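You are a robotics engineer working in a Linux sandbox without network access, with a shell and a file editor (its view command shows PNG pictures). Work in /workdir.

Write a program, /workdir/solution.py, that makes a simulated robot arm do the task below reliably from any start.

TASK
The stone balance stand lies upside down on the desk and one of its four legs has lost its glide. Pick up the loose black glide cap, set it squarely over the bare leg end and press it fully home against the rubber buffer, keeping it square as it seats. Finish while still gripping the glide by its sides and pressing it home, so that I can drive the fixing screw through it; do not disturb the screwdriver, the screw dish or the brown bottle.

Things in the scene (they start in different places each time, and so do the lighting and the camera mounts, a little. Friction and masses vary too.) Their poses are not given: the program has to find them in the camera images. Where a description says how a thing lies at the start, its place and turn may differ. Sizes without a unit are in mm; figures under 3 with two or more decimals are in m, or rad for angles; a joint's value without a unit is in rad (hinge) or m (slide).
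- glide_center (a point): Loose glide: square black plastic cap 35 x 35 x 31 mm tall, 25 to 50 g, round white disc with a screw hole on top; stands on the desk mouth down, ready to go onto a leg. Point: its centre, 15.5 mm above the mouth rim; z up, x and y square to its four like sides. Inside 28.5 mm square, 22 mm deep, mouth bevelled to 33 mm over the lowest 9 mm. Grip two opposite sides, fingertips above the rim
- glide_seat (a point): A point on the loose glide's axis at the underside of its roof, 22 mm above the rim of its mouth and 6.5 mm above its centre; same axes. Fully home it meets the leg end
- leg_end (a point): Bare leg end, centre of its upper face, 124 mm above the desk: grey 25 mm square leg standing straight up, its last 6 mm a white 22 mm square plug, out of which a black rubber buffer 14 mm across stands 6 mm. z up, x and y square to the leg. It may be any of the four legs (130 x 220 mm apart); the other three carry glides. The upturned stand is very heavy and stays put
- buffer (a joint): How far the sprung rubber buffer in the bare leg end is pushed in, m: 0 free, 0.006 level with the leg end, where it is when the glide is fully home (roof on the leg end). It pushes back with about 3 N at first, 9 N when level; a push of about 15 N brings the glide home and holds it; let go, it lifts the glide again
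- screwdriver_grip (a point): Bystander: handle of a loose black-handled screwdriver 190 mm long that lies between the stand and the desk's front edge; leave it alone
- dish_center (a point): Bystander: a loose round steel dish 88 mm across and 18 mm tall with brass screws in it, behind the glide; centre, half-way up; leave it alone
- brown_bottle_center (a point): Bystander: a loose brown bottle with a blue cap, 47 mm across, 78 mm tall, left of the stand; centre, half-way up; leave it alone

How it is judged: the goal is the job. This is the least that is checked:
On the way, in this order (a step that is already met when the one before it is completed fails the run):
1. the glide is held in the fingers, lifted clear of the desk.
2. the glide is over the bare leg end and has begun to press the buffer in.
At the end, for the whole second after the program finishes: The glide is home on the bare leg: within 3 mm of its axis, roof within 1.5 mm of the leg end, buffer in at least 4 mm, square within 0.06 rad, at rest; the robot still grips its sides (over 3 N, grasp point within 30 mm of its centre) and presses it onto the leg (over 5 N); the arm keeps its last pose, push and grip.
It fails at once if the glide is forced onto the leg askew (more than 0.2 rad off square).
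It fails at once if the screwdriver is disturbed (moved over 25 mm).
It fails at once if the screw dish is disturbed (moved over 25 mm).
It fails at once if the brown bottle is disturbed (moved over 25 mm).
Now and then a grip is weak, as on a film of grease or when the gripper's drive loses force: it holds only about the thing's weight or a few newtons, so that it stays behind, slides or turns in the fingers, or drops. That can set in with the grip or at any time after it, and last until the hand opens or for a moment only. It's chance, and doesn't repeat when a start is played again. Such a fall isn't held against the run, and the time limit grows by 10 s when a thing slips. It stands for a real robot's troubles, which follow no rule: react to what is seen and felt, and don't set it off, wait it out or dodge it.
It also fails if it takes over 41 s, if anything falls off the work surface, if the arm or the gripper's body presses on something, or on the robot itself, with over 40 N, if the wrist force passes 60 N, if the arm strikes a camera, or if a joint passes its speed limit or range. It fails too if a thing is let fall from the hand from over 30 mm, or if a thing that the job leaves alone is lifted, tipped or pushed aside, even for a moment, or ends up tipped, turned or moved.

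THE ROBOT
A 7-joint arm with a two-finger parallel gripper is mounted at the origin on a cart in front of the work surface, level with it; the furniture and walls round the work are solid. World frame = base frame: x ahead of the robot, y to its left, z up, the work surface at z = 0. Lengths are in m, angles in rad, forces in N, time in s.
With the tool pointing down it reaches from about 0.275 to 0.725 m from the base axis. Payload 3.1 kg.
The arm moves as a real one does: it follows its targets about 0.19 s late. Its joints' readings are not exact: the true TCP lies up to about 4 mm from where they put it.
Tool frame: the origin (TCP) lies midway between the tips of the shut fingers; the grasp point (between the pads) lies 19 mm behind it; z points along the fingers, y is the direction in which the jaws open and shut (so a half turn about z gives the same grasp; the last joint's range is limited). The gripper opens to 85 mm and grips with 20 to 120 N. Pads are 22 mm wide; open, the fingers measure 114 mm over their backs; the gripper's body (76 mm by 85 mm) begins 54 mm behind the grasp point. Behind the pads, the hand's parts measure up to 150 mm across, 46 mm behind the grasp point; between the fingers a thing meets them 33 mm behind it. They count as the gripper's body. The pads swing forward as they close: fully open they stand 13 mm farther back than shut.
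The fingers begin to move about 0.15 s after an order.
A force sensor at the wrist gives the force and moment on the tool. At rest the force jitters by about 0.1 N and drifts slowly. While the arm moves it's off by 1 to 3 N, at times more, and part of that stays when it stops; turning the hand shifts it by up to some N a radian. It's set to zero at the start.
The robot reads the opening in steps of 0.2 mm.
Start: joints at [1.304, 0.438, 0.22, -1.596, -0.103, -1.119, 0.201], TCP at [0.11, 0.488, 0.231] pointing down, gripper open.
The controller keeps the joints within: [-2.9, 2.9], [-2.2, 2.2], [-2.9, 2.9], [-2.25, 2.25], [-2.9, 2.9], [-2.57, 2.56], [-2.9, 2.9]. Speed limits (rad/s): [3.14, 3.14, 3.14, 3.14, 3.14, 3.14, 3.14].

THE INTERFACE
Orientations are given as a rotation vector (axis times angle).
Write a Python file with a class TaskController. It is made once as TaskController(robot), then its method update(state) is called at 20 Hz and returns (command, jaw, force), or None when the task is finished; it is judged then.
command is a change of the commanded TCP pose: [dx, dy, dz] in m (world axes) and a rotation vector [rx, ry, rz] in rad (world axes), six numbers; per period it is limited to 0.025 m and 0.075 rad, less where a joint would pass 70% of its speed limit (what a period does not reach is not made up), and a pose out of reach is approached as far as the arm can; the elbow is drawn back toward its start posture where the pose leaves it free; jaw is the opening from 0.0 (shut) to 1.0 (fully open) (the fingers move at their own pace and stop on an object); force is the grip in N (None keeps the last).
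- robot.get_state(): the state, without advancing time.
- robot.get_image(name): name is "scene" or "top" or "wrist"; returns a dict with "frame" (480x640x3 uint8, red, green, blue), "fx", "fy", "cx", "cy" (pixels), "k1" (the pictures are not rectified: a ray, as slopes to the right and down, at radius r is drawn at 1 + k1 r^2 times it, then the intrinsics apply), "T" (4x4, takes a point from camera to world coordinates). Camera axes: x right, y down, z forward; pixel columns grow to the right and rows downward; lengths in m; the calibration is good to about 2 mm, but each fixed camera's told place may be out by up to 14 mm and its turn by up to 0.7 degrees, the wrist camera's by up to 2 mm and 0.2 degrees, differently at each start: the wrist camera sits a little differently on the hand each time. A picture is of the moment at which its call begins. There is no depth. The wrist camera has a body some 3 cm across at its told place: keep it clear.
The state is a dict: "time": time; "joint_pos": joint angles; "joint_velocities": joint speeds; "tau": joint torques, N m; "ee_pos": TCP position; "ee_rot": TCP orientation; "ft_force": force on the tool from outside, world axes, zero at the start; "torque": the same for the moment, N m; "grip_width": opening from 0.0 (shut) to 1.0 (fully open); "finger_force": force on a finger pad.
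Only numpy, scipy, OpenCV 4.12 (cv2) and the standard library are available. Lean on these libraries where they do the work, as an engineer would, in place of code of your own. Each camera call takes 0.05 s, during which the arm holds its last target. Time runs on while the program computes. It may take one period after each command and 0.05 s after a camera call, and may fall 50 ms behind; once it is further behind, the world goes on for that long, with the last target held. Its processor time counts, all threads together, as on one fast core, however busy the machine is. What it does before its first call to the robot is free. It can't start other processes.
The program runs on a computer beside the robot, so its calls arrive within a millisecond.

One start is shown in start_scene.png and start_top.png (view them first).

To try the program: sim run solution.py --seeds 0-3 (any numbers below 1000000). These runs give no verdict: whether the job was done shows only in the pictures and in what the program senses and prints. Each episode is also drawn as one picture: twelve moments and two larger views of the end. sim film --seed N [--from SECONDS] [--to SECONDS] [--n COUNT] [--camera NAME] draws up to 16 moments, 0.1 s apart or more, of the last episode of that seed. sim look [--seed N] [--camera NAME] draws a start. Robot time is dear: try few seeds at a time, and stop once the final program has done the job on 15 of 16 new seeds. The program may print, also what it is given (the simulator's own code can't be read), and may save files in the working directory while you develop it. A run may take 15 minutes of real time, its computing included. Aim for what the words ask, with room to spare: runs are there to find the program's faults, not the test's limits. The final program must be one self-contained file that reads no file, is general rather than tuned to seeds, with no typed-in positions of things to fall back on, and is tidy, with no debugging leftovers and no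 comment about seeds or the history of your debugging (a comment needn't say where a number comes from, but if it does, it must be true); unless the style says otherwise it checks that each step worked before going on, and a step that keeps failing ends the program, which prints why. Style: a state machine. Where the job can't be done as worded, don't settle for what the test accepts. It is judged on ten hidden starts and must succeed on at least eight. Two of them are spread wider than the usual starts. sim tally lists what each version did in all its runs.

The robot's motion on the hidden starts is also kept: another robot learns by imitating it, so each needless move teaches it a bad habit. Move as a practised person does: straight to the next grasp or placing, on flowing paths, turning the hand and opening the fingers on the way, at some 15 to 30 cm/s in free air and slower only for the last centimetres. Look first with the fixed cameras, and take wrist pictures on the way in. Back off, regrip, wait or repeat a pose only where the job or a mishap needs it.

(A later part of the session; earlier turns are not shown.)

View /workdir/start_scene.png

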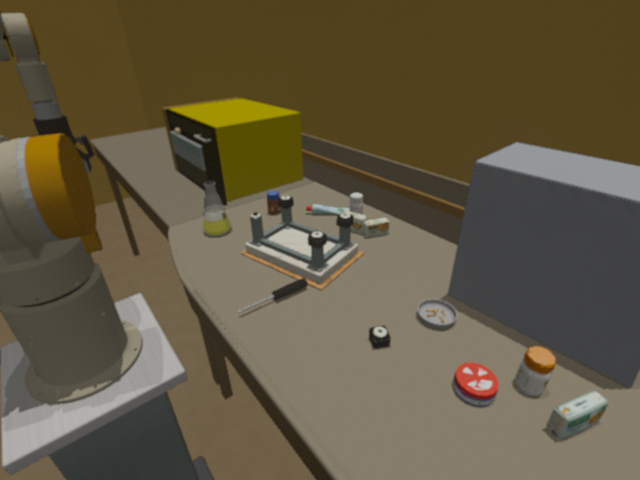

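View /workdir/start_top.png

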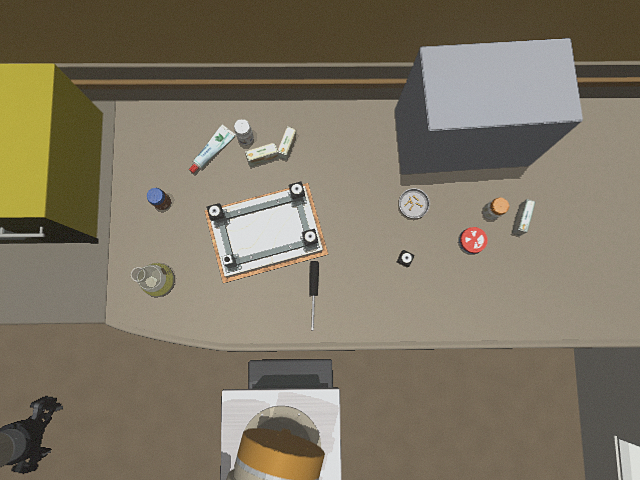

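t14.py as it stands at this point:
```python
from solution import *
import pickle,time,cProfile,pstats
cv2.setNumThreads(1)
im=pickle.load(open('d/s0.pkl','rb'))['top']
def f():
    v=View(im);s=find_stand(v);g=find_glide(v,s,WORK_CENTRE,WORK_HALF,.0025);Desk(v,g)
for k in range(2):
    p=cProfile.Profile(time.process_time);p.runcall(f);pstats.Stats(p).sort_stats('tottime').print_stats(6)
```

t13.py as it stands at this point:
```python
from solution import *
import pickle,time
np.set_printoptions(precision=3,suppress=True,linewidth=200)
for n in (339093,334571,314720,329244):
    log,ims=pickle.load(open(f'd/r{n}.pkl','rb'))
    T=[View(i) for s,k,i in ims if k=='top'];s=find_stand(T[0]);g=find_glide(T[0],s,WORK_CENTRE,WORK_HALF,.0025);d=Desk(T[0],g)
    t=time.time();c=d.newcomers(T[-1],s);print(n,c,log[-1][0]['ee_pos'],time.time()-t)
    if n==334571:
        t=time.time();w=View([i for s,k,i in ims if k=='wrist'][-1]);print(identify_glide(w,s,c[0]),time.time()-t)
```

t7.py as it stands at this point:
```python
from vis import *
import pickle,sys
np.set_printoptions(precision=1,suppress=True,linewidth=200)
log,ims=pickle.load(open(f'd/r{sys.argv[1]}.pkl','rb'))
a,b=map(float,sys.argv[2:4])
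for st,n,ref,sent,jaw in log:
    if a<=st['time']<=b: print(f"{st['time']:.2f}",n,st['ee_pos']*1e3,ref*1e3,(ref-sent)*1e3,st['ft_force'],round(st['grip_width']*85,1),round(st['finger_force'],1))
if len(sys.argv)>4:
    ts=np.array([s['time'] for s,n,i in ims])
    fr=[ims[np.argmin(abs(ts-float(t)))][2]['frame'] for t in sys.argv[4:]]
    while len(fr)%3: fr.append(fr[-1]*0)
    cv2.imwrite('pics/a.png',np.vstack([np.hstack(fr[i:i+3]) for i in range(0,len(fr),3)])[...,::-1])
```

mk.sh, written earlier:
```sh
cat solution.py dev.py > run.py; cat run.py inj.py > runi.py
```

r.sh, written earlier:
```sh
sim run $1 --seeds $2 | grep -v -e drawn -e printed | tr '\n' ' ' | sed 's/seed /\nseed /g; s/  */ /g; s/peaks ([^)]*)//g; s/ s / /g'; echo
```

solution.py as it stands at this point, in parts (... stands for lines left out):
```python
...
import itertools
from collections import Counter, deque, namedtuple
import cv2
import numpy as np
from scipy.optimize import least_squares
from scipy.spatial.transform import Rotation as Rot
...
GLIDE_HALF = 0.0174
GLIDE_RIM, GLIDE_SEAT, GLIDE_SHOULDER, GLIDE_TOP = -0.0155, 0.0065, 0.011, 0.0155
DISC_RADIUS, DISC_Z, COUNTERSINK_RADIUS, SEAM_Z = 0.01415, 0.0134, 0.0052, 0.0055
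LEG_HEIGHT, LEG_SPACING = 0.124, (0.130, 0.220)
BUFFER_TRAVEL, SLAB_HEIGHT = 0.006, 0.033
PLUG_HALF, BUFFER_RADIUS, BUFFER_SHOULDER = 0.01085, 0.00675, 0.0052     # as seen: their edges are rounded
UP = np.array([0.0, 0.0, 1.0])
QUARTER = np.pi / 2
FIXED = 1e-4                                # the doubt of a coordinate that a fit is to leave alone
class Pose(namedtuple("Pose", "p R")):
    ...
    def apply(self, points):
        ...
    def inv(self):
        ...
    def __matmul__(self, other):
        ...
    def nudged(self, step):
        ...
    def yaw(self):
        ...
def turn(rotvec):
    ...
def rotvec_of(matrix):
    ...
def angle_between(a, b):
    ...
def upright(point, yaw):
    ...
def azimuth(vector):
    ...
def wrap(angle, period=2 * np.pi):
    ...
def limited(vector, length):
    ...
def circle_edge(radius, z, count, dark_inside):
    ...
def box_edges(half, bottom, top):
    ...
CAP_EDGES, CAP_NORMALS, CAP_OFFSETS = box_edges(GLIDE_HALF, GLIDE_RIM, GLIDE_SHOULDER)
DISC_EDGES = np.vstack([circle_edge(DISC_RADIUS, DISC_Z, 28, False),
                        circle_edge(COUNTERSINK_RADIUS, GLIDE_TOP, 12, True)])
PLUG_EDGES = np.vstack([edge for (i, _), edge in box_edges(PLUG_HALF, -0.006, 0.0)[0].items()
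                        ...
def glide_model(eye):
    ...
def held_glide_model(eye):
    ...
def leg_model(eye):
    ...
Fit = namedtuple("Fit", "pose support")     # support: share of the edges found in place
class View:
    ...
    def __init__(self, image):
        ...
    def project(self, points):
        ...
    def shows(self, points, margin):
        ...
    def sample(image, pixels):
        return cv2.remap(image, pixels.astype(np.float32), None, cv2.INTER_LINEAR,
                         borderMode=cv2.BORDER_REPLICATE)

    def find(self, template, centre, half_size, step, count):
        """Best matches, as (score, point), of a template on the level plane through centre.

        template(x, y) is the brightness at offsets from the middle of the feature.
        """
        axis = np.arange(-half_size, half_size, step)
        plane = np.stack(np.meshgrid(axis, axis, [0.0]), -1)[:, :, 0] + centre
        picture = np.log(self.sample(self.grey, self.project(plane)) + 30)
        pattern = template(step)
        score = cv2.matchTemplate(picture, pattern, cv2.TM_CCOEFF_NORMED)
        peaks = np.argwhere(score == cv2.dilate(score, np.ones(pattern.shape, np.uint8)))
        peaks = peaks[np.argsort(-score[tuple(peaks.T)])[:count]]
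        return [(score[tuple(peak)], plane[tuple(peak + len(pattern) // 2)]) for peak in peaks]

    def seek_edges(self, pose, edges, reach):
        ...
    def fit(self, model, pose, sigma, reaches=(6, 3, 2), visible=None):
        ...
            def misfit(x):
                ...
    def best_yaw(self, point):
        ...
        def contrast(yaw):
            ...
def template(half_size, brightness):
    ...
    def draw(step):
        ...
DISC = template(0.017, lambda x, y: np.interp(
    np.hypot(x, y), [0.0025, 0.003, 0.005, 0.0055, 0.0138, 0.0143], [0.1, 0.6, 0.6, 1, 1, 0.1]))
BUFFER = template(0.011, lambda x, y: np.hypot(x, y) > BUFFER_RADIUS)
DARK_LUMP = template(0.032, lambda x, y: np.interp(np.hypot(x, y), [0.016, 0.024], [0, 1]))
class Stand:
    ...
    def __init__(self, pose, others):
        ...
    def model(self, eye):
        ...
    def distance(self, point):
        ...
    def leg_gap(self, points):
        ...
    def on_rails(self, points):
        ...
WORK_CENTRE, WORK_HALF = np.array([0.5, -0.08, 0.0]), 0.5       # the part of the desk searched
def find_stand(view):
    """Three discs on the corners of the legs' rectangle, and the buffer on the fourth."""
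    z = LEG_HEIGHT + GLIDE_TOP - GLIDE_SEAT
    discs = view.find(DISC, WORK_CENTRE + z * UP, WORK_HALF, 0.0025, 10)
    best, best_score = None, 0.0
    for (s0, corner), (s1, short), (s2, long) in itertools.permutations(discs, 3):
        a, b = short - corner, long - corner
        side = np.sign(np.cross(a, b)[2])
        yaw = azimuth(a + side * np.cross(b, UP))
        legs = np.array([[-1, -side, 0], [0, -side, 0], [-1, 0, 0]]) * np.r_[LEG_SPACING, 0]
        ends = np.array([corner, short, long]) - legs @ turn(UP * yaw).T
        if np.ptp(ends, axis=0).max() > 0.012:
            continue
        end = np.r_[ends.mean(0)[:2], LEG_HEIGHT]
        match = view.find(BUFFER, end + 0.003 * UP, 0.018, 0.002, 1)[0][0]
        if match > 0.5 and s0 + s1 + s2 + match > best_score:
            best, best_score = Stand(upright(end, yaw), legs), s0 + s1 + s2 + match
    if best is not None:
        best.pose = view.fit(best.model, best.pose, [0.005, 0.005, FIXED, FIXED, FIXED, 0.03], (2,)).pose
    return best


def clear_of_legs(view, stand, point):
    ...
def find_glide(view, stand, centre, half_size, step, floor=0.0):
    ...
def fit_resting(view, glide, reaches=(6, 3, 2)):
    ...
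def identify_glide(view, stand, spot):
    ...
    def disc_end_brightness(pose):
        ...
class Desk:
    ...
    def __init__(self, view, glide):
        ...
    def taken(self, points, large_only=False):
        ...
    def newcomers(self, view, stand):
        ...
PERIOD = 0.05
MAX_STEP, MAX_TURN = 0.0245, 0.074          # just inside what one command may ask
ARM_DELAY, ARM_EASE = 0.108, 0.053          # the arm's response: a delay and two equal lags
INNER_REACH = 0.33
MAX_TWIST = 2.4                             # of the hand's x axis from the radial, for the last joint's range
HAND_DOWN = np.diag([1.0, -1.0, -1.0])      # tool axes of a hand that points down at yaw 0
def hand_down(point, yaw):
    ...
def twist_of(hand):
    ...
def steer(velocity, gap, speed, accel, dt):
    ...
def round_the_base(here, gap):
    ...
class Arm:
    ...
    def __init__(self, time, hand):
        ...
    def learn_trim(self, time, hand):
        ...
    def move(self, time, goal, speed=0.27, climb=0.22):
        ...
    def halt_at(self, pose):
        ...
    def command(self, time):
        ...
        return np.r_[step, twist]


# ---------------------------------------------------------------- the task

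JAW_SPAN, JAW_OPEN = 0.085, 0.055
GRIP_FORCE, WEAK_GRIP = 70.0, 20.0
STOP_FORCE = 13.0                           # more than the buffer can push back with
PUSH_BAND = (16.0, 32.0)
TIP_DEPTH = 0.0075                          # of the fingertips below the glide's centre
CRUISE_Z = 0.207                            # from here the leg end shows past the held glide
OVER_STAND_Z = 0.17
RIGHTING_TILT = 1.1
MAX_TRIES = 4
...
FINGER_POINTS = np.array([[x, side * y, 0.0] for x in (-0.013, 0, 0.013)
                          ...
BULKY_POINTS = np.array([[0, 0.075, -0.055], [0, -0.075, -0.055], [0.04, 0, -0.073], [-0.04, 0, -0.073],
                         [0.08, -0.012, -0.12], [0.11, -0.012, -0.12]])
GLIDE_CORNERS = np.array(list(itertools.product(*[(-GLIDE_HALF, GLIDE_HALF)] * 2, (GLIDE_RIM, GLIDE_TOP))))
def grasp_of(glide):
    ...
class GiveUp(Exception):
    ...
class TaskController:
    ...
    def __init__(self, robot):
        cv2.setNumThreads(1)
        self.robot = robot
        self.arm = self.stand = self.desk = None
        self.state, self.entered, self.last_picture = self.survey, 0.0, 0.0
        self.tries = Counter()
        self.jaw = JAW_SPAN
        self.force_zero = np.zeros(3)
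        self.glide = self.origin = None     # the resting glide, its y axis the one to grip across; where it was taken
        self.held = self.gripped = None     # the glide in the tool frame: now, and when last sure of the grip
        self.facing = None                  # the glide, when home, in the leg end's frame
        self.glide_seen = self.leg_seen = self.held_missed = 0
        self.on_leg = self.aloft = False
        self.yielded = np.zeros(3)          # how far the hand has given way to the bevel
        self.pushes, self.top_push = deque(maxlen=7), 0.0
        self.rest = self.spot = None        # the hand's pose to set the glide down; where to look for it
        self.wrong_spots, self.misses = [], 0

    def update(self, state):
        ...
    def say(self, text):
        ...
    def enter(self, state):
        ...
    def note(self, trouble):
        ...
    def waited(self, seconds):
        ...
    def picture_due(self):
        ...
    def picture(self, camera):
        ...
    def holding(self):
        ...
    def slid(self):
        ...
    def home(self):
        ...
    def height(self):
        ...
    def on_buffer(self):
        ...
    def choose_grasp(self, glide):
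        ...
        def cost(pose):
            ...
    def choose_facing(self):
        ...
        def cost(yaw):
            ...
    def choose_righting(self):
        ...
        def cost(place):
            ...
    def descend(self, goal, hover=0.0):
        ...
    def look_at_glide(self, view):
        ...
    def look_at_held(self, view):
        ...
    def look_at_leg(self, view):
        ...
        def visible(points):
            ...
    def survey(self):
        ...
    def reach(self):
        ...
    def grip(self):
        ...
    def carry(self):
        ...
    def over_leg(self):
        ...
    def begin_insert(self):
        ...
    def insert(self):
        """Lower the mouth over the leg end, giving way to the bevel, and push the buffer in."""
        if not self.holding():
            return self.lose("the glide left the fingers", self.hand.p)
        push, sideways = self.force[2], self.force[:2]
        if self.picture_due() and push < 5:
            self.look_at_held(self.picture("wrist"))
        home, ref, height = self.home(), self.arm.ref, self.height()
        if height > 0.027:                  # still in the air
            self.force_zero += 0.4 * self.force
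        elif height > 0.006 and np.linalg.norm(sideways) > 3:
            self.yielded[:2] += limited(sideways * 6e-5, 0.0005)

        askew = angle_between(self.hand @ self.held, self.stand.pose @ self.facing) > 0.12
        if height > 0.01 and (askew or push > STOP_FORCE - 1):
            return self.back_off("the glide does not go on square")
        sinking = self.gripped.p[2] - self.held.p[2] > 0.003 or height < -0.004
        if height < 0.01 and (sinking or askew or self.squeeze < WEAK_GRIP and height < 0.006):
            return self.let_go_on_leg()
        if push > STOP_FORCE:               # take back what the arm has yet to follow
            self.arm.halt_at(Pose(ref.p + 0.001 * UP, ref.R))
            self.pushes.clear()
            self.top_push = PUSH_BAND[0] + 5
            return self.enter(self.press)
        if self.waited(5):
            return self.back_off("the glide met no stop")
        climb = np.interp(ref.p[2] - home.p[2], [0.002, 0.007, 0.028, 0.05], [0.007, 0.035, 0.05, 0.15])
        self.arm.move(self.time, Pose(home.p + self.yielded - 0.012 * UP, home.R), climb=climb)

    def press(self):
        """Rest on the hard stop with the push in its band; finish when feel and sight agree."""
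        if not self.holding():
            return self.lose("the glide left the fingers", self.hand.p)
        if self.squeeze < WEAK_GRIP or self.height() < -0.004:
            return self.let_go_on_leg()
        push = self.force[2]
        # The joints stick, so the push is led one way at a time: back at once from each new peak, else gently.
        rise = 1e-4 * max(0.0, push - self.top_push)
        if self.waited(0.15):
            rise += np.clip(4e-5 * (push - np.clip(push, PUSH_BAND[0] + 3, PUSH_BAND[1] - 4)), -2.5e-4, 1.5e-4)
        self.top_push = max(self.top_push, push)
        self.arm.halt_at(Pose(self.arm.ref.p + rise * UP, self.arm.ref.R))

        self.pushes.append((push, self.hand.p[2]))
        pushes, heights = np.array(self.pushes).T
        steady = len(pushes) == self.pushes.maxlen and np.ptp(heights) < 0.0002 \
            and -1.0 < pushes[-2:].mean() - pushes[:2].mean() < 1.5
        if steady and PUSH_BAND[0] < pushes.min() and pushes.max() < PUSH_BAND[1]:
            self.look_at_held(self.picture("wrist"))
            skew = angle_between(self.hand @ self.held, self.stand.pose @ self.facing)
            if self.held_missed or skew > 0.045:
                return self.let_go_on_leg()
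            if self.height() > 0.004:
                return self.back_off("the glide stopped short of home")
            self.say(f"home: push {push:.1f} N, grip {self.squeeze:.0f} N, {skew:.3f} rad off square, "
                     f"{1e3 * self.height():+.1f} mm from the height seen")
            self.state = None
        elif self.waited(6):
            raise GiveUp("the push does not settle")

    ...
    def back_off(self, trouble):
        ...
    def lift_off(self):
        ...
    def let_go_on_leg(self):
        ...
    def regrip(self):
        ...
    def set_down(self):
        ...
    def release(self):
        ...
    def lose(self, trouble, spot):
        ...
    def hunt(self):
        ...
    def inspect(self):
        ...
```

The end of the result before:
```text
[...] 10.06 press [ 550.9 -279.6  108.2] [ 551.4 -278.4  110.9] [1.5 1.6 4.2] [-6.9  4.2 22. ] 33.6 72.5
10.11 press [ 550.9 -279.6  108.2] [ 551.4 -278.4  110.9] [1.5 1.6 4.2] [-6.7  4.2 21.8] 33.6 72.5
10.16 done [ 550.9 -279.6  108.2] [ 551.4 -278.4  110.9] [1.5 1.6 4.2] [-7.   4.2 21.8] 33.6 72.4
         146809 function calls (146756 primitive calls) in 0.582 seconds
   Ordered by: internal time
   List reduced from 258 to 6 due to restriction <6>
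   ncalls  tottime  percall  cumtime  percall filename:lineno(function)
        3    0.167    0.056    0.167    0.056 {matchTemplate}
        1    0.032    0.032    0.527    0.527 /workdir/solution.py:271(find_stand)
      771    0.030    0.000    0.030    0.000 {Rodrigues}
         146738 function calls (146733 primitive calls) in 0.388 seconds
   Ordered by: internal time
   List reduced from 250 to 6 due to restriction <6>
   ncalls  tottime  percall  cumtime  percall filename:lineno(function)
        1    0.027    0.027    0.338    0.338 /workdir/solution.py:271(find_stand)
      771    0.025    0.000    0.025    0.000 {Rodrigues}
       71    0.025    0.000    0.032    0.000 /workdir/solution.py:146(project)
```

```bash
cd /workdir; python3 - <<'E'
s=open('solution.py').read()
def rep(a,b):
    global s
    assert a in s,a
    s=s.replace(a,b)
rep('''        # The joints stick, so the push is led one way at a time: back at once from each new peak, else gently.
        rise = 1e-4 * max(0.0, push - self.top_push)
''','''        # The joints stick for some 3 mm on reversing: give that back promptly as the push peaks, else go gently.
        before, after = np.interp([self.top_push, max(self.top_push, push)], [20, 27, 50], [0.0, 0.0026, 0.004])
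        rise = after - before
''')
rep("self.top_push = PUSH_BAND[0] + 5","self.top_push = push")
rep("STOP_FORCE = 13.0 ","STOP_FORCE = 12.0 ")
rep("push > STOP_FORCE - 1","push > STOP_FORCE")
rep('''        side = np.sign''','''        if abs(np.hypot([a[0], b[0]], [a[1], b[1]]) - LEG_SPACING).max() > 0.012:
            continue
        side = np.sign''')
rep('''        cv2.setNumThreads(1)
''','''        cv2.setNumThreads(1)
        cv2.matchTemplate(np.ones((400, 400), np.float32), DISC(0.0025), cv2.TM_CCOEFF_NORMED)     # its first call is slow
''')
open('solution.py','w').write(s)
E
sh mk.sh; sh r.sh run.py 14,16,20,22; sh r.sh runi.py 3,7,8
```

```text

seed 14: ran (12.3 s, 0.95 of it while the program computed) : {'wrist_N': 39.85, 'joint_speed': 0.3} 0.05 reach 5.25 grip 5.65 carry 8.50 insert 9.85 press 10.95 home: push 18.5 N, grip 72 N, 0.006 rad off square, +0.4 mm from the height seen maxF {'reach': 3, 'grip': 1, 'carry': 15, 'insert': 10, 'press': 41, 'done': 20} held [ 1.0251 0.2561 -8.5037] log 314597 
seed 16: ran (11.45 s, 1.15 of it while the program computed) : {'wrist_N': 38.05, 'joint_speed': 0.27} 0.05 reach 5.40 grip 5.80 carry 7.70 insert 9.15 press 10.15 home: push 17.7 N, grip 72 N, 0.017 rad off square, -0.4 mm from the height seen maxF {'reach': 4, 'grip': 1, 'carry': 18, 'insert': 10, 'press': 38, 'done': 18} held [ 1.8301 -0.5909 -8.9669] log 307612 
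seed 20: ran (13.08 s, 1.28 of it while the program computed) : {'wrist_N': 36.61, 'joint_speed': 0.36} 0.05 reach 5.98 grip 6.38 carry 9.28 insert 10.63 press 11.78 home: push 18.9 N, grip 73 N, 0.014 rad off square, +0.2 mm from the height seen maxF {'reach': 5, 'grip': 1, 'carry': 17, 'insert': 9, 'press': 36, 'done': 19} held [ 0.3699 -0.0703 -9.7356] log 346260 
seed 22: ran (12.27 s, 1.97 of it while the program computed) : {'wrist_N': 38.94, 'joint_speed': 0.27} 0.05 reach 6.42 grip 6.83 carry 8.62 insert 10.03 press 10.98 home: push 17.5 N, grip 72 N, 0.005 rad off square, -0.1 mm from the height seen maxF {'reach': 4, 'grip': 1, 'carry': 17, 'insert': 8, 'press': 39, 'done': 18} held [ 1.3844 0.0236 -9.0505] log 336644 4 run 

seed 3: stopped at 5.00 s: the program stopped with an error, or used up its computing time (5.0 s) : {'wrist_N': 8.98, 'joint_speed': 0.24} Traceback (most recent call last): File "/workdir/runi.py", line 999, in update if np.linalg.norm((s.hand.p-s.pickup.p)[:2])>frac*np.linalg.norm((h-s.pickup.p)[:2]): s.t_in=st['time']; print('INJECT',s.hand.p) ^^^^^^^^ AttributeError: 'TaskController' object has no attribute 'pickup' 0.05 reach 4.60 grip 5.00 carry 
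seed 7: stopped at 6.02 s: the program stopped with an error, or used up its computing time (6.02 s, 0.62 of it while the program computed) : {'wrist_N': 7.91, 'joint_speed': 0.27} Traceback (most recent call last): File "/workdir/runi.py", line 999, in update if np.linalg.norm((s.hand.p-s.pickup.p)[:2])>frac*np.linalg.norm((h-s.pickup.p)[:2]): s.t_in=st['time']; print('INJECT',s.hand.p) ^^^^^^^^ AttributeError: 'TaskController' object has no attribute 'pickup' 0.05 reach 5.62 grip 6.02 carry 
seed 8: stopped at 5.51 s: the program stopped with an error, or used up its computing time (5.51 s, 0.51 of it while the program computed) : {'wrist_N': 10.23, 'joint_speed': 0.27} Traceback (most recent call last): File "/workdir/runi.py", line 999, in update if np.linalg.norm((s.hand.p-s.pickup.p)[:2])>frac*np.linalg.norm((h-s.pickup.p)[:2]): s.t_in=st['time']; print('INJECT',s.hand.p) ^^^^^^^^ AttributeError: 'TaskController' object has no attribute 'pickup' 0.05 reach 5.11 grip 5.51 carry 3 run
```

```bash
cd /workdir; wc -l solution.py; python3 - <<'E'
import pickle,numpy as np
for n in (336644,346260,307612,314597):
    log,ims=pickle.load(open(f'd/r{n}.pkl','rb'))
    t=np.array([l[0]['time'] for l in log]);d=np.diff(t)
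    print([(round(float(t[i]),2),round(float(d[i]),2)) for i in np.where(d>.105)[0]])
E
python3 t14.py | grep -v '^$' | cut -c1-150; uptime
```

```text
963 solution.py
[(0.0, 2.08)]
[(0.0, 1.38)]
[(0.0, 1.25)]
[(0.0, 1.0)]
         9549 function calls (9496 primitive calls) in 0.096 seconds
   Ordered by: internal time
   List reduced from 258 to 6 due to restriction <6>
   ncalls  tottime  percall  cumtime  percall filename:lineno(function)
       71    0.022    0.000    0.029    0.000 /workdir/solution.py:146(project)
      947    0.008    0.000    0.008    0.000 {method 'reduce' of 'numpy.ufunc' objects}
        1    0.007    0.007    0.013    0.013 /workdir/solution.py:352(__init__)
        3    0.006    0.002    0.053    0.018 /workdir/solution.py:160(find)
        3    0.006    0.002    0.006    0.002 {matchTemplate}
         9478 function calls (9473 primitive calls) in 0.092 seconds
   Ordered by: internal time
   List reduced from 250 to 6 due to restriction <6>
   ncalls  tottime  percall  cumtime  percall filename:lineno(function)
       71    0.022    0.000    0.029    0.000 /workdir/solution.py:146(project)
      947    0.008    0.000    0.008    0.000 {method 'reduce' of 'numpy.ufunc' objects}
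        3    0.007    0.002    0.007    0.002 {matchTemplate}
        1    0.006    0.006    0.013    0.013 /workdir/solution.py:352(__init__)
        3    0.005    0.002    0.053    0.018 /workdir/solution.py:160(find)
 07:20:48 up 30 min,  0 users,  load average: 3.38, 2.60, 1.88
```

```bash
cd /workdir; python3 - <<'E'
s=open('solution.py').read()
a=s.index("        axis = np.arange(-half_size");b=s.index("        pattern = template(step)")
s=s[:a]+'''        size = int(2 * half_size / step)
        to_plane = np.c_[[step, 0, 0], [0, step, 0], centre - [half_size, half_size, 0]]
        to_camera = self.pose.R.T @ (to_plane - np.outer(self.pose.p, UP))
        intrinsics = np.array([[self.focal[0], 0, self.centre[0]], [0, self.focal[1], self.centre[1]], UP])
        pixels, _ = cv2.initUndistortRectifyMap(intrinsics, np.array([self.k1, 0, 0, 0]), np.linalg.inv(to_camera),
                                                np.eye(3), (size, size), cv2.CV_32FC2)
        picture = np.log(self.sample(self.grey, pixels) + 30)
'''+s[b:]
s=s.replace("plane[tuple(peak + len(pattern) // 2)])","to_plane @ np.r_[peak[::-1] + len(pattern) // 2, 1])")
s=s.replace("pixels.astype(np.float32), None","np.asarray(pixels, np.float32), None")
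open('solution.py','w').write(s)
s=open('inj.py').read().replace("s.pickup.p","s.origin.p");open('inj.py','w').write(s)
E
python3 t13.py; sh mk.sh;  sh r.sh runi.py 3,7,8
```

```text
339093 [array([ 0.698, -0.25 ,  0.03 ]), array([0.165, 0.258, 0.03 ]), array([0.255, 0.268, 0.03 ])] [0.506 0.05  0.101] 0.014493465423583984
334571 [array([0.345, 0.018, 0.03 ])] [0.481 0.126 0.208] 0.012397050857543945
Pose(p=array([0.343, 0.018, 0.019]), R=array([[ 0.   , -0.912, -0.409],
       [-0.   , -0.409,  0.912],
       [-1.   ,  0.   , -0.   ]])) 0.16632556915283203
314720 [array([0.492, 0.03 , 0.03 ])] [0.568 0.106 0.196] 0.014804840087890625
329244 [] [0.418 0.062 0.207] 0.016118288040161133

seed 3: ran (14.87 s, 0.33 of it while the program computed) : {'wrist_N': 39.54, 'joint_speed': 0.69} 0.05 reach 4.60 grip 5.00 carry INJECT [ 0.5441 -0.2015 0.1736] 6.65 the glide left the fingers 6.65 hunt 7.65 inspect 9.64 reach 11.02 grip 11.37 set_down 13.47 stopped: the glide cannot be put down maxF {'reach': 4, 'grip': 1, 'carry': 17, 'hunt': 3, 'inspect': 3, 'set_down': 28} held [-4.0947 0. -5.3172] log 342867 
seed 7: stopped at 35.41 s: the program stopped with an error, or used up its computing time (35.41 s, 0.11 of it while the program computed) : {'wrist_N': 42.39, 'joint_speed': 0.67} Traceback (most recent call last): File "/workdir/runi.py", line 997, in update out=super().update(st) File "/workdir/runi.py", line 990, in update pickle.dump((s.log,s.rec.ims),open(f'd/r{n}.pkl','wb')) ~~~~~~~~~~~^^^^^^^^^^^^^^^^^^^^^^^^^^^^^^^^^^^^^^^^^^^^ OSError: [Errno 27] File too large 0.05 reach 5.05 grip 5.45 carry INJECT [ 0.4951 -0.0754 0.2063] 8.15 the glide left the fingers 8.15 hunt 10.45 inspect 12.25 reach 14.66 grip 15.01 set_down 18.06 release 18.41 inspect 19.01 reach 23.26 grip 23.61 set_down 26.71 release 27.06 inspect 28.76 reach 29.76 grip 30.16 carry 33.06 insert 34.21 press 35.41 home: push 25.3 N, grip 75 N, 0.014 rad off square, +0.3 mm from the height seen maxF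 {'reach': 4, 'grip': 1, 'carry': 11, 'hunt': 3, 'inspect': 4, 'set_down': 20, 'release': 45, 'insert': 9, 'press': 44, 'done': 24} held [-0.1318 -0.7516 -7.1019] log 334571 
seed 8: stopped at 38.08 s: the program stopped with an error, or used up its computing time (38.08 s, 0.07 of it while the program computed) : {'wrist_N': 23.12, 'joint_speed': 0.68} Traceback (most recent call last): File "/workdir/runi.py", line 997, in update out=super().update(st) File "/workdir/runi.py", line 990, in update pickle.dump((s.log,s.rec.ims),open(f'd/r{n}.pkl','wb')) ~~~~~~~~~~~^^^^^^^^^^^^^^^^^^^^^^^^^^^^^^^^^^^^^^^^^^^^ OSError: [Errno 27] File too large 0.05 reach 4.65 grip 5.05 carry INJECT [0.547 0.0075 0.2074] 7.70 the glide left the fingers 7.70 inspect 8.80 the glide is not where it seemed 8.80 hunt 10.70 inspect 13.00 the glide is not where it seemed 13.00 hunt 13.95 inspect 15.75 reach 17.73 grip 18.07 set_down 21.43 release 21.78 inspect 22.38 reach 26.62 grip 26.98 set_down 30.07 release 30.43 inspect 32.17 reach 33.12 grip 33.52 carry 36.17 insert 37.62 press 38.07 home: push 21.4 N, grip 73 N, 0.016 rad off square, -0.1 mm from the height seen maxF {'reach': 4, 'grip': 2, 'carry': 19, 'inspect': 4, 'hunt': 2, 'set_down': 29, 'release': 17, 'insert': 12, 'press': 23, 'done': 22} held [-0.7043 -0.8414 -8.6614] log 314720 3 run
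```

```bash
cd /workdir; rm d/r334571.pkl d/r314720.pkl; sed -i 's/pickle.dump((s.log,s.rec.ims)/pickle.dump((s.log,s.rec.ims[:1]+s.rec.ims[1:][-45:])/' dev.py; python3 t7.py 342867 10.5 13.5 9.5 10.2 10.7 | awk 'NR%2==0'; sim film --seed 7 --from 12 --to 28 --n 16
```

View /workdir/pics/a.png

```text
10.57 reach [ 459.6 -332.1   50.8] [ 460.  -331.2   29.2] [-3.1 -2.3  3.1] [-0.1  0.4  0. ] 55.0 0.0
10.72 reach [ 460.2 -331.5   38.2] [ 459.7 -331.    17. ] [-3.  -2.4  3.1] [ 0.9 -0.4 -1.4] 55.0 0.0
10.82 reach [ 460.1 -331.3   29.4] [ 459.7 -331.    13.2] [-3.  -2.3  2.9] [0.1 0.3 0.8] 55.0 0.0
10.92 reach [ 459.5 -330.6   20.5] [ 459.7 -331.    11.5] [-3.1 -2.1  2.8] [-0.4 -1.2 -0.4] 55.0 0.0
11.02 grip [ 460.3 -329.9   15.5] [ 459.7 -331.    10.9] [-2.9 -1.7  2.9] [-0.  -0.5 -0.3] 55.0 0.0
11.12 grip [ 461.8 -329.6   13.7] [ 459.7 -331.    10.7] [-2.1 -1.3  3.4] [ 0.5 -0.1 -0.6] 55.0 0.0
11.22 grip [ 462.5 -330.2   13.2] [ 459.7 -331.    12.5] [-1.2 -1.1  4. ] [-0.3 -0.6  0.1] 55.0 0.0
11.32 grip [ 464.2 -329.5   13. ] [ 459.7 -331.    13.2] [ 0.2 -0.7  4.6] [-0.8 -0.5 -0.4] 41.8 0.0
11.42 set_down [ 466.2 -328.7   13.3] [ 459.7 -331.    14.9] [ 1.6 -0.2  4.8] [-0.1  0.4  1.7] 33.6 70.2
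11.52 set_down [ 466.3 -328.7   13.1] [ 459.7 -331.    24.6] [ 1.6 -0.2  4.8] [ 2.4  4.3 27.3] 33.6 73.6
11.62 set_down [ 465.5 -328.5   13.2] [ 459.7 -331.    43.2] [3.1 0.5 4.6] [ 2.1 -1.   2.2] 33.6 70.8
11.72 set_down [ 460.5 -326.8   18.5] [ 460.5 -330.3   63. ] [3.  2.1 4.3] [-0.4  0.7 -2.1] 33.6 70.4
11.82 set_down [ 459.3 -328.4   35.5] [ 464.9 -326.5   77.2] [2.5 2.7 4.2] [-0.5 -0.4 -2.7] 33.6 70.4
11.92 set_down [ 461.7 -332.    56. ] [ 468.  -323.9   84.8] [2.9 1.7 4.2] [ 1.5 -0.9  1. ] 33.6 70.4
12.02 set_down [ 463.6 -331.4   71.6] [ 469.5 -322.6   86.1] [3.2 0.4 4.4] [ 0.5 -0.6 -0.1] 33.6 70.4
12.12 set_down [ 467.3 -328.6   80.4] [ 470.1 -322.1   84. ] [ 3.1 -0.5  4.3] [ 0.7 -0.1  1.2] 33.6 70.4
12.22 set_down [ 469.7 -325.7   83.9] [ 470.4 -321.9   81.2] [ 3.6 -1.   3.9] [-0.5 -1.3  1. ] 33.6 70.4
12.32 set_down [ 472.  -320.8   83.5] [ 470.4 -321.9   78.4] [ 4.3 -0.2  3.8] [ 0.1  0.8 -0. ] 33.6 70.4
12.42 set_down [ 471.6 -319.7   81.9] [ 470.4 -321.9   75.7] [4.8 0.9 3.8] [ 0.  -0.1 -0.5] 33.6 70.4
12.52 set_down [ 471.9 -319.4   79.4] [ 470.4 -321.8   73. ] [5.1 1.4 3.8] [ 0.3 -0.9  0.1] 33.6 70.4
12.62 set_down [ 472.3 -320.1   76.6] [ 470.4 -321.8   70.4] [5.7 1.9 3.7] [ 0.8 -0.5 -0. ] 33.6 70.4
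12.72 set_down [ 470.2 -318.1   72. ] [ 470.4 -321.8   67.8] [5.5 3.  3.1] [-0.4  1.6 -0.2] 33.6 70.4
12.82 set_down [ 470.3 -318.1   68.9] [ 470.4 -321.8   65.2] [5.1 4.4 2.1] [-1.  -0.  -1.1] 33.6 70.4
12.92 set_down [ 474.7 -324.5   70.2] [ 470.4 -321.8   58.7] [7.  2.9 2.9] [1.5 0.  0.4] 33.6 70.4
13.02 set_down [ 479.1 -329.8   67.8] [ 470.4 -321.8   48.1] [10.  -0.3  3.4] [0.2 0.1 0.2] 33.6 70.4
13.12 set_down [ 485.4 -335.6   61.4] [ 470.4 -321.8   37.2] [14.3 -4.2  3.5] [-0.4 -0.1  0.2] 33.6 70.4
13.22 set_down [ 492.4 -343.3   50.1] [ 470.4 -321.8   29.9] [19.9 -9.9  3.2] [-1.  -0.4  0.2] 33.6 70.4
13.32 set_down [ 496.9 -350.5   36.6] [ 470.4 -321.8   25.8] [ 25.8 -16.3   2.3] [-1.1 -1.9  0.7] 33.6 70.4
13.42 set_down [ 499.5 -356.5   25.5] [ 470.4 -321.8   23.9] [ 31.7 -23.2   0.1] [-0.5 -1.  -0. ] 33.6 70.4
picture: /workdir/pics/part_0_7.png
```

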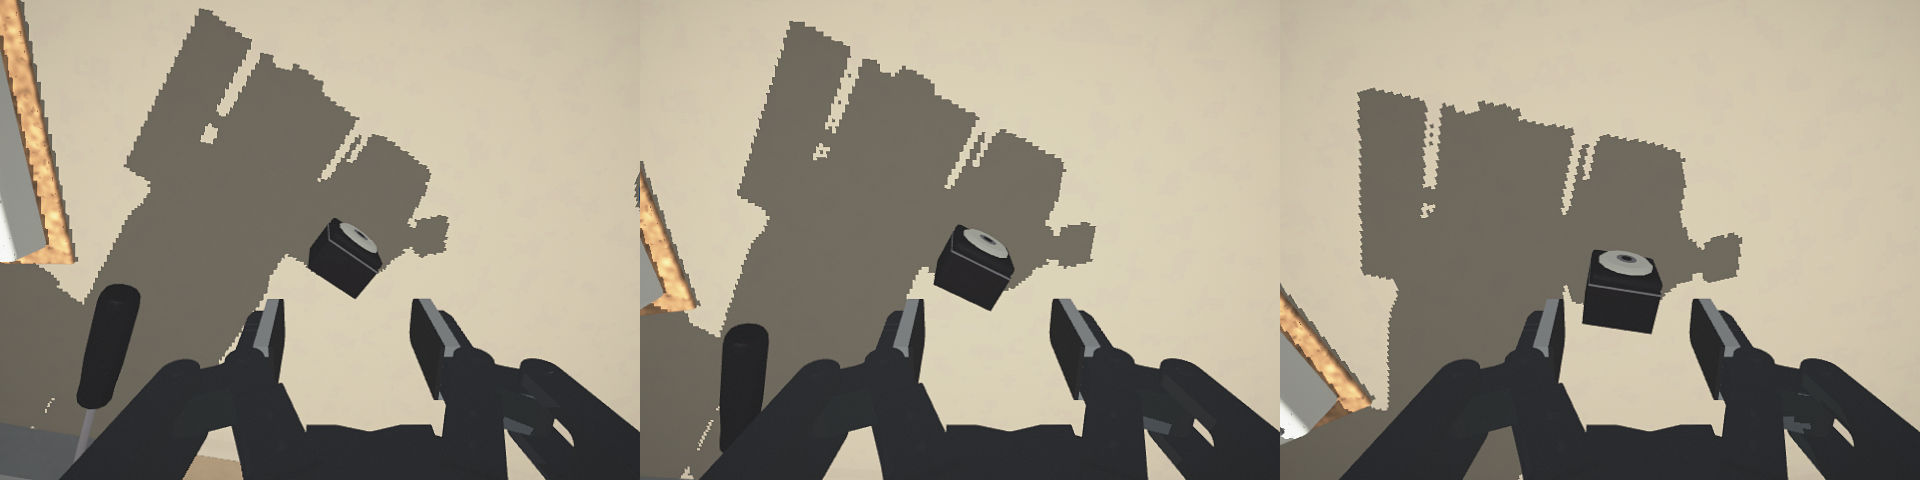

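View /workdir/pics/part_0_7.png

```bash
cd /workdir; python3 - <<'E'
import pickle,numpy as np
from solution import *
np.set_printoptions(precision=2,suppress=True,linewidth=200)
log,ims=pickle.load(open('d/r342867.pkl','rb'))
for st,n,ref,sent,jaw in log[::3]:
    if st['time']>7.6: R=turn(st['ee_rot']);print(f"{st['time']:.2f}",n,st['joint_pos'],st['joint_velocities'],R[:,2],round(azimuth(R[:,0]),2),(ref-sent)*1e3)
E
```

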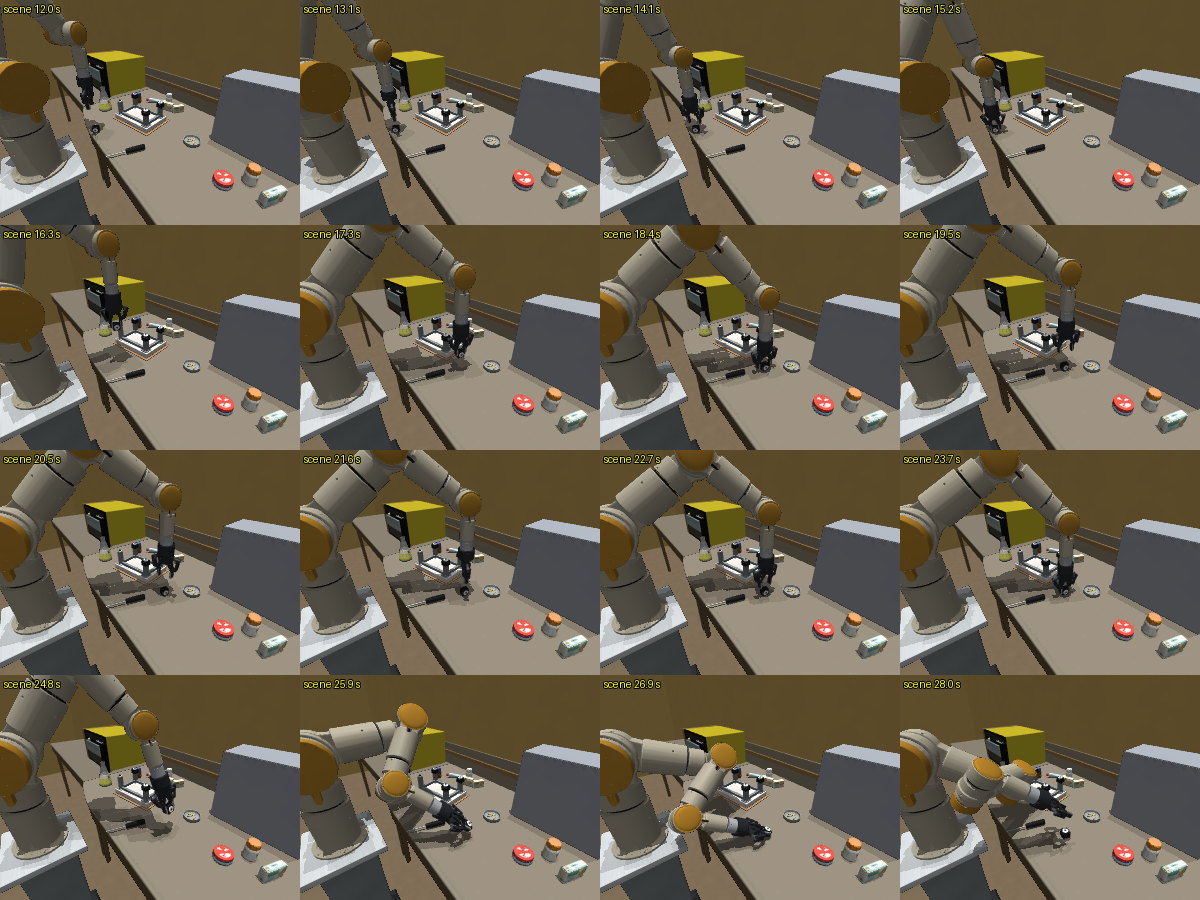

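```text
7.75 inspect [-0.29  0.43  0.19 -1.68 -0.09 -1.04 -0.27] [-0.   -0.   -0.01 -0.   -0.01 -0.    0.  ] [-0.  0. -1.] 0.2 [0.98 1.89 2.52]
7.90 inspect [-0.29  0.42  0.19 -1.68 -0.09 -1.05 -0.27] [-0.06 -0.05  0.    0.09  0.   -0.11 -0.09] [-0. -0. -1.] 0.2 [0.6  1.63 2.38]
8.05 inspect [-0.32  0.42  0.19 -1.66 -0.09 -1.07 -0.3 ] [-0.25  0.01  0.    0.18  0.   -0.13 -0.26] [ 0. -0. -1.] 0.2 [1.06 1.4  3.24]
8.20 inspect [-0.37  0.42  0.19 -1.63 -0.09 -1.09 -0.35] [-0.43  0.12  0.    0.27  0.   -0.13 -0.42] [ 0.01 -0.   -1.  ] 0.19 [1.85 1.2  5.41]
8.35 inspect [-0.44  0.45  0.19 -1.58 -0.1  -1.1  -0.42] [-0.5   0.29  0.01  0.27 -0.06 -0.02 -0.46] [ 0.01 -0.   -1.  ] 0.19 [2.25 1.02 6.2 ]
8.50 inspect [-0.51  0.5   0.19 -1.55 -0.11 -1.1  -0.48] [-0.45  0.36  0.05  0.23 -0.09  0.   -0.4 ] [-0. -0. -1.] 0.19 [1.34 0.8  6.38]
8.65 inspect [-0.57  0.56  0.2  -1.52 -0.12 -1.08 -0.53] [-0.34  0.34  0.04  0.16 -0.1   0.17 -0.28] [-0.01  0.   -1.  ] 0.19 [-0.16  0.54  6.45]
8.80 inspect [-0.61  0.61  0.21 -1.5  -0.14 -1.05 -0.57] [-0.22  0.31  0.03  0.08 -0.09  0.22 -0.17] [-0.  0. -1.] 0.19 [-0.98  0.13  6.5 ]
8.95 inspect [-0.64  0.65  0.21 -1.49 -0.15 -1.02 -0.59] [-0.12  0.27  0.03  0.01 -0.08  0.26 -0.08] [-0.  0. -1.] 0.2 [-1.07 -0.38  6.48]
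9.10 inspect [-0.65  0.69  0.21 -1.49 -0.16 -0.97 -0.59] [-0.04  0.25  0.   -0.01 -0.08  0.33 -0.01] [ 0.  0. -1.] 0.2 [ 0.59 -0.36  6.28]
9.38 inspect [-0.65  0.74  0.21 -1.51 -0.17 -0.91 -0.59] [-0.    0.05 -0.04 -0.04 -0.03  0.12  0.02] [ 0.  0. -1.] 0.2 [2.35 0.94 6.05]
9.77 reach [-0.65  0.76  0.2  -1.53 -0.18 -0.87 -0.58] [ 0.    0.03 -0.01 -0.02 -0.01  0.03  0.01] [-0.  0. -1.] 0.2 [1.94 1.03 5.43]
9.97 reach [-0.65  0.77  0.2  -1.53 -0.18 -0.87 -0.57] [ 0.01  0.05 -0.03  0.03  0.   -0.    0.23] [-0.  0. -1.] 0.18 [0.86 1.32 4.5 ]
10.17 reach [-0.65  0.79  0.18 -1.51 -0.18 -0.85 -0.49] [ 0.08  0.13 -0.13  0.06  0.1   0.09  0.56] [-0. -0. -1.] 0.09 [-1.58 -0.99  3.84]
10.37 reach [-0.62  0.82  0.15 -1.5  -0.15 -0.84 -0.36] [ 0.12  0.11 -0.16  0.08  0.14  0.06  0.73] [-0. -0. -1.] -0.06 [-2.91 -1.89  3.35]
10.57 reach [-0.6   0.84  0.11 -1.48 -0.12 -0.82 -0.22] [ 0.09  0.13 -0.14  0.05  0.11  0.11  0.64] [-0. -0. -1.] -0.22 [-3.13 -2.27  3.15]
10.77 reach [-0.58  0.88  0.09 -1.48 -0.1  -0.79 -0.12] [ 0.05  0.16 -0.08  0.01  0.05  0.16  0.41] [-0. -0. -1.] -0.34 [-3.08 -2.31  3.  ]
10.92 reach [-0.58  0.9   0.08 -1.48 -0.1  -0.76 -0.06] [ 0.02  0.13 -0.03  0.    0.02  0.12  0.26] [-0. -0. -1.] -0.39 [-3.14 -2.15  2.85]
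11.07 grip [-0.58  0.92  0.08 -1.48 -0.1  -0.75 -0.04] [ 0.02  0.03  0.    0.   -0.    0.06  0.14] [ 0.  0. -1.] -0.42 [-2.53 -1.48  3.1 ]
11.22 grip [-0.57  0.92  0.08 -1.48 -0.1  -0.75 -0.02] [-0.    0.    0.01 -0.   -0.    0.02  0.07] [ 0. -0. -1.] -0.43 [-1.17 -1.15  4.02]
11.37 set_down [-0.57  0.92  0.09 -1.48 -0.1  -0.74 -0.01] [ 0.   -0.01  0.05  0.01 -0.17 -0.07  0.14] [ 0.01 -0.   -1.  ] -0.43 [ 0.23 -0.7   4.6 ]
11.52 set_down [-0.58  0.92  0.1  -1.48 -0.11 -0.74 -0.01] [-0.02 -0.01  0.04 -0.02 -0.04  0.01  0.02] [ 0.01 -0.   -1.  ] -0.43 [ 1.64 -0.17  4.77]
11.67 set_down [-0.58  0.91  0.1  -1.49 -0.11 -0.75 -0.01] [-0.05 -0.12  0.04 -0.05 -0.01 -0.19  0.01] [ 0.  0. -1.] -0.43 [3.36 1.32 4.44]
11.82 set_down [-0.59  0.87  0.11 -1.49 -0.12 -0.79 -0.01] [-0.07 -0.37  0.04  0.   -0.   -0.31 -0.  ] [-0.  0. -1.] -0.43 [2.49 2.71 4.19]
11.97 set_down [-0.6   0.82  0.11 -1.5  -0.12 -0.82 -0.01] [ 0.01 -0.36  0.02 -0.18  0.    0.   -0.  ] [ 0.02 -0.01 -1.  ] -0.43 [3.3  0.98 4.3 ]
12.12 set_down [-0.6   0.76  0.11 -1.56 -0.1  -0.75 -0.02] [ 0.02 -0.39 -0.05 -0.65  0.21  0.83 -0.2 ] [ 0.07 -0.03 -1.  ] -0.43 [ 3.13 -0.52  4.26]
12.27 set_down [-0.6   0.7   0.1  -1.68 -0.06 -0.58 -0.07] [-0.   -0.34 -0.06 -0.96  0.33  1.4  -0.43] [ 0.17 -0.06 -0.98] -0.41 [ 3.77 -0.91  3.84]
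12.42 set_down [-0.62  0.66  0.11 -1.83 -0.   -0.35 -0.15] [-0.32 -0.26  0.18 -1.02  0.41  1.59 -0.63] [ 0.29 -0.1  -0.95] -0.4 [4.79 0.94 3.75]
12.57 set_down [-0.69  0.63  0.17 -1.99  0.06 -0.1  -0.25] [-0.72 -0.16  0.7  -1.09  0.3   1.72 -0.66] [ 0.4  -0.13 -0.9 ] -0.39 [5.38 1.72 3.77]
12.72 set_down [-0.83  0.61  0.31 -2.15  0.12  0.13 -0.38] [-1.1  -0.04  1.17 -0.8   0.92  1.13 -1.35] [ 0.5  -0.16 -0.85] -0.37 [5.47 3.04 3.08]
12.87 set_down [-1.    0.61  0.5  -2.21  0.32  0.24 -0.64] [-1.21 -0.    1.35 -0.2   1.57  0.45 -1.97] [ 0.56 -0.18 -0.81] -0.38 [5.78 4.07 2.24]
13.02 set_down [-1.19  0.63  0.72 -2.23  0.56  0.3  -0.95] [-1.32  0.32  1.5  -0.08  1.57  0.43 -2.14] [ 0.59 -0.2  -0.78] -0.37 [ 9.97 -0.26  3.41]
13.17 set_down [-1.4   0.72  0.95 -2.24  0.76  0.39 -1.27] [-1.38  0.95  1.57 -0.02  0.97  0.73 -2.06] [ 0.63 -0.21 -0.75] -0.35 [17.03 -6.89  3.4 ]
13.32 set_down [-1.6   0.91  1.18 -2.24  0.88  0.51 -1.58] [-1.28  1.41  1.38 -0.    0.7   0.84 -2.14] [ 0.66 -0.21 -0.72] -0.33 [ 25.76 -16.27   2.33]
13.47 set_down [-1.77  1.13  1.36 -2.24  0.97  0.63 -1.9 ] [-1.05  1.5   1.11 -0.02  0.38  0.67 -2.1 ] [ 0.69 -0.21 -0.69] -0.32 [ 31.74 -23.16  -0.38]
```

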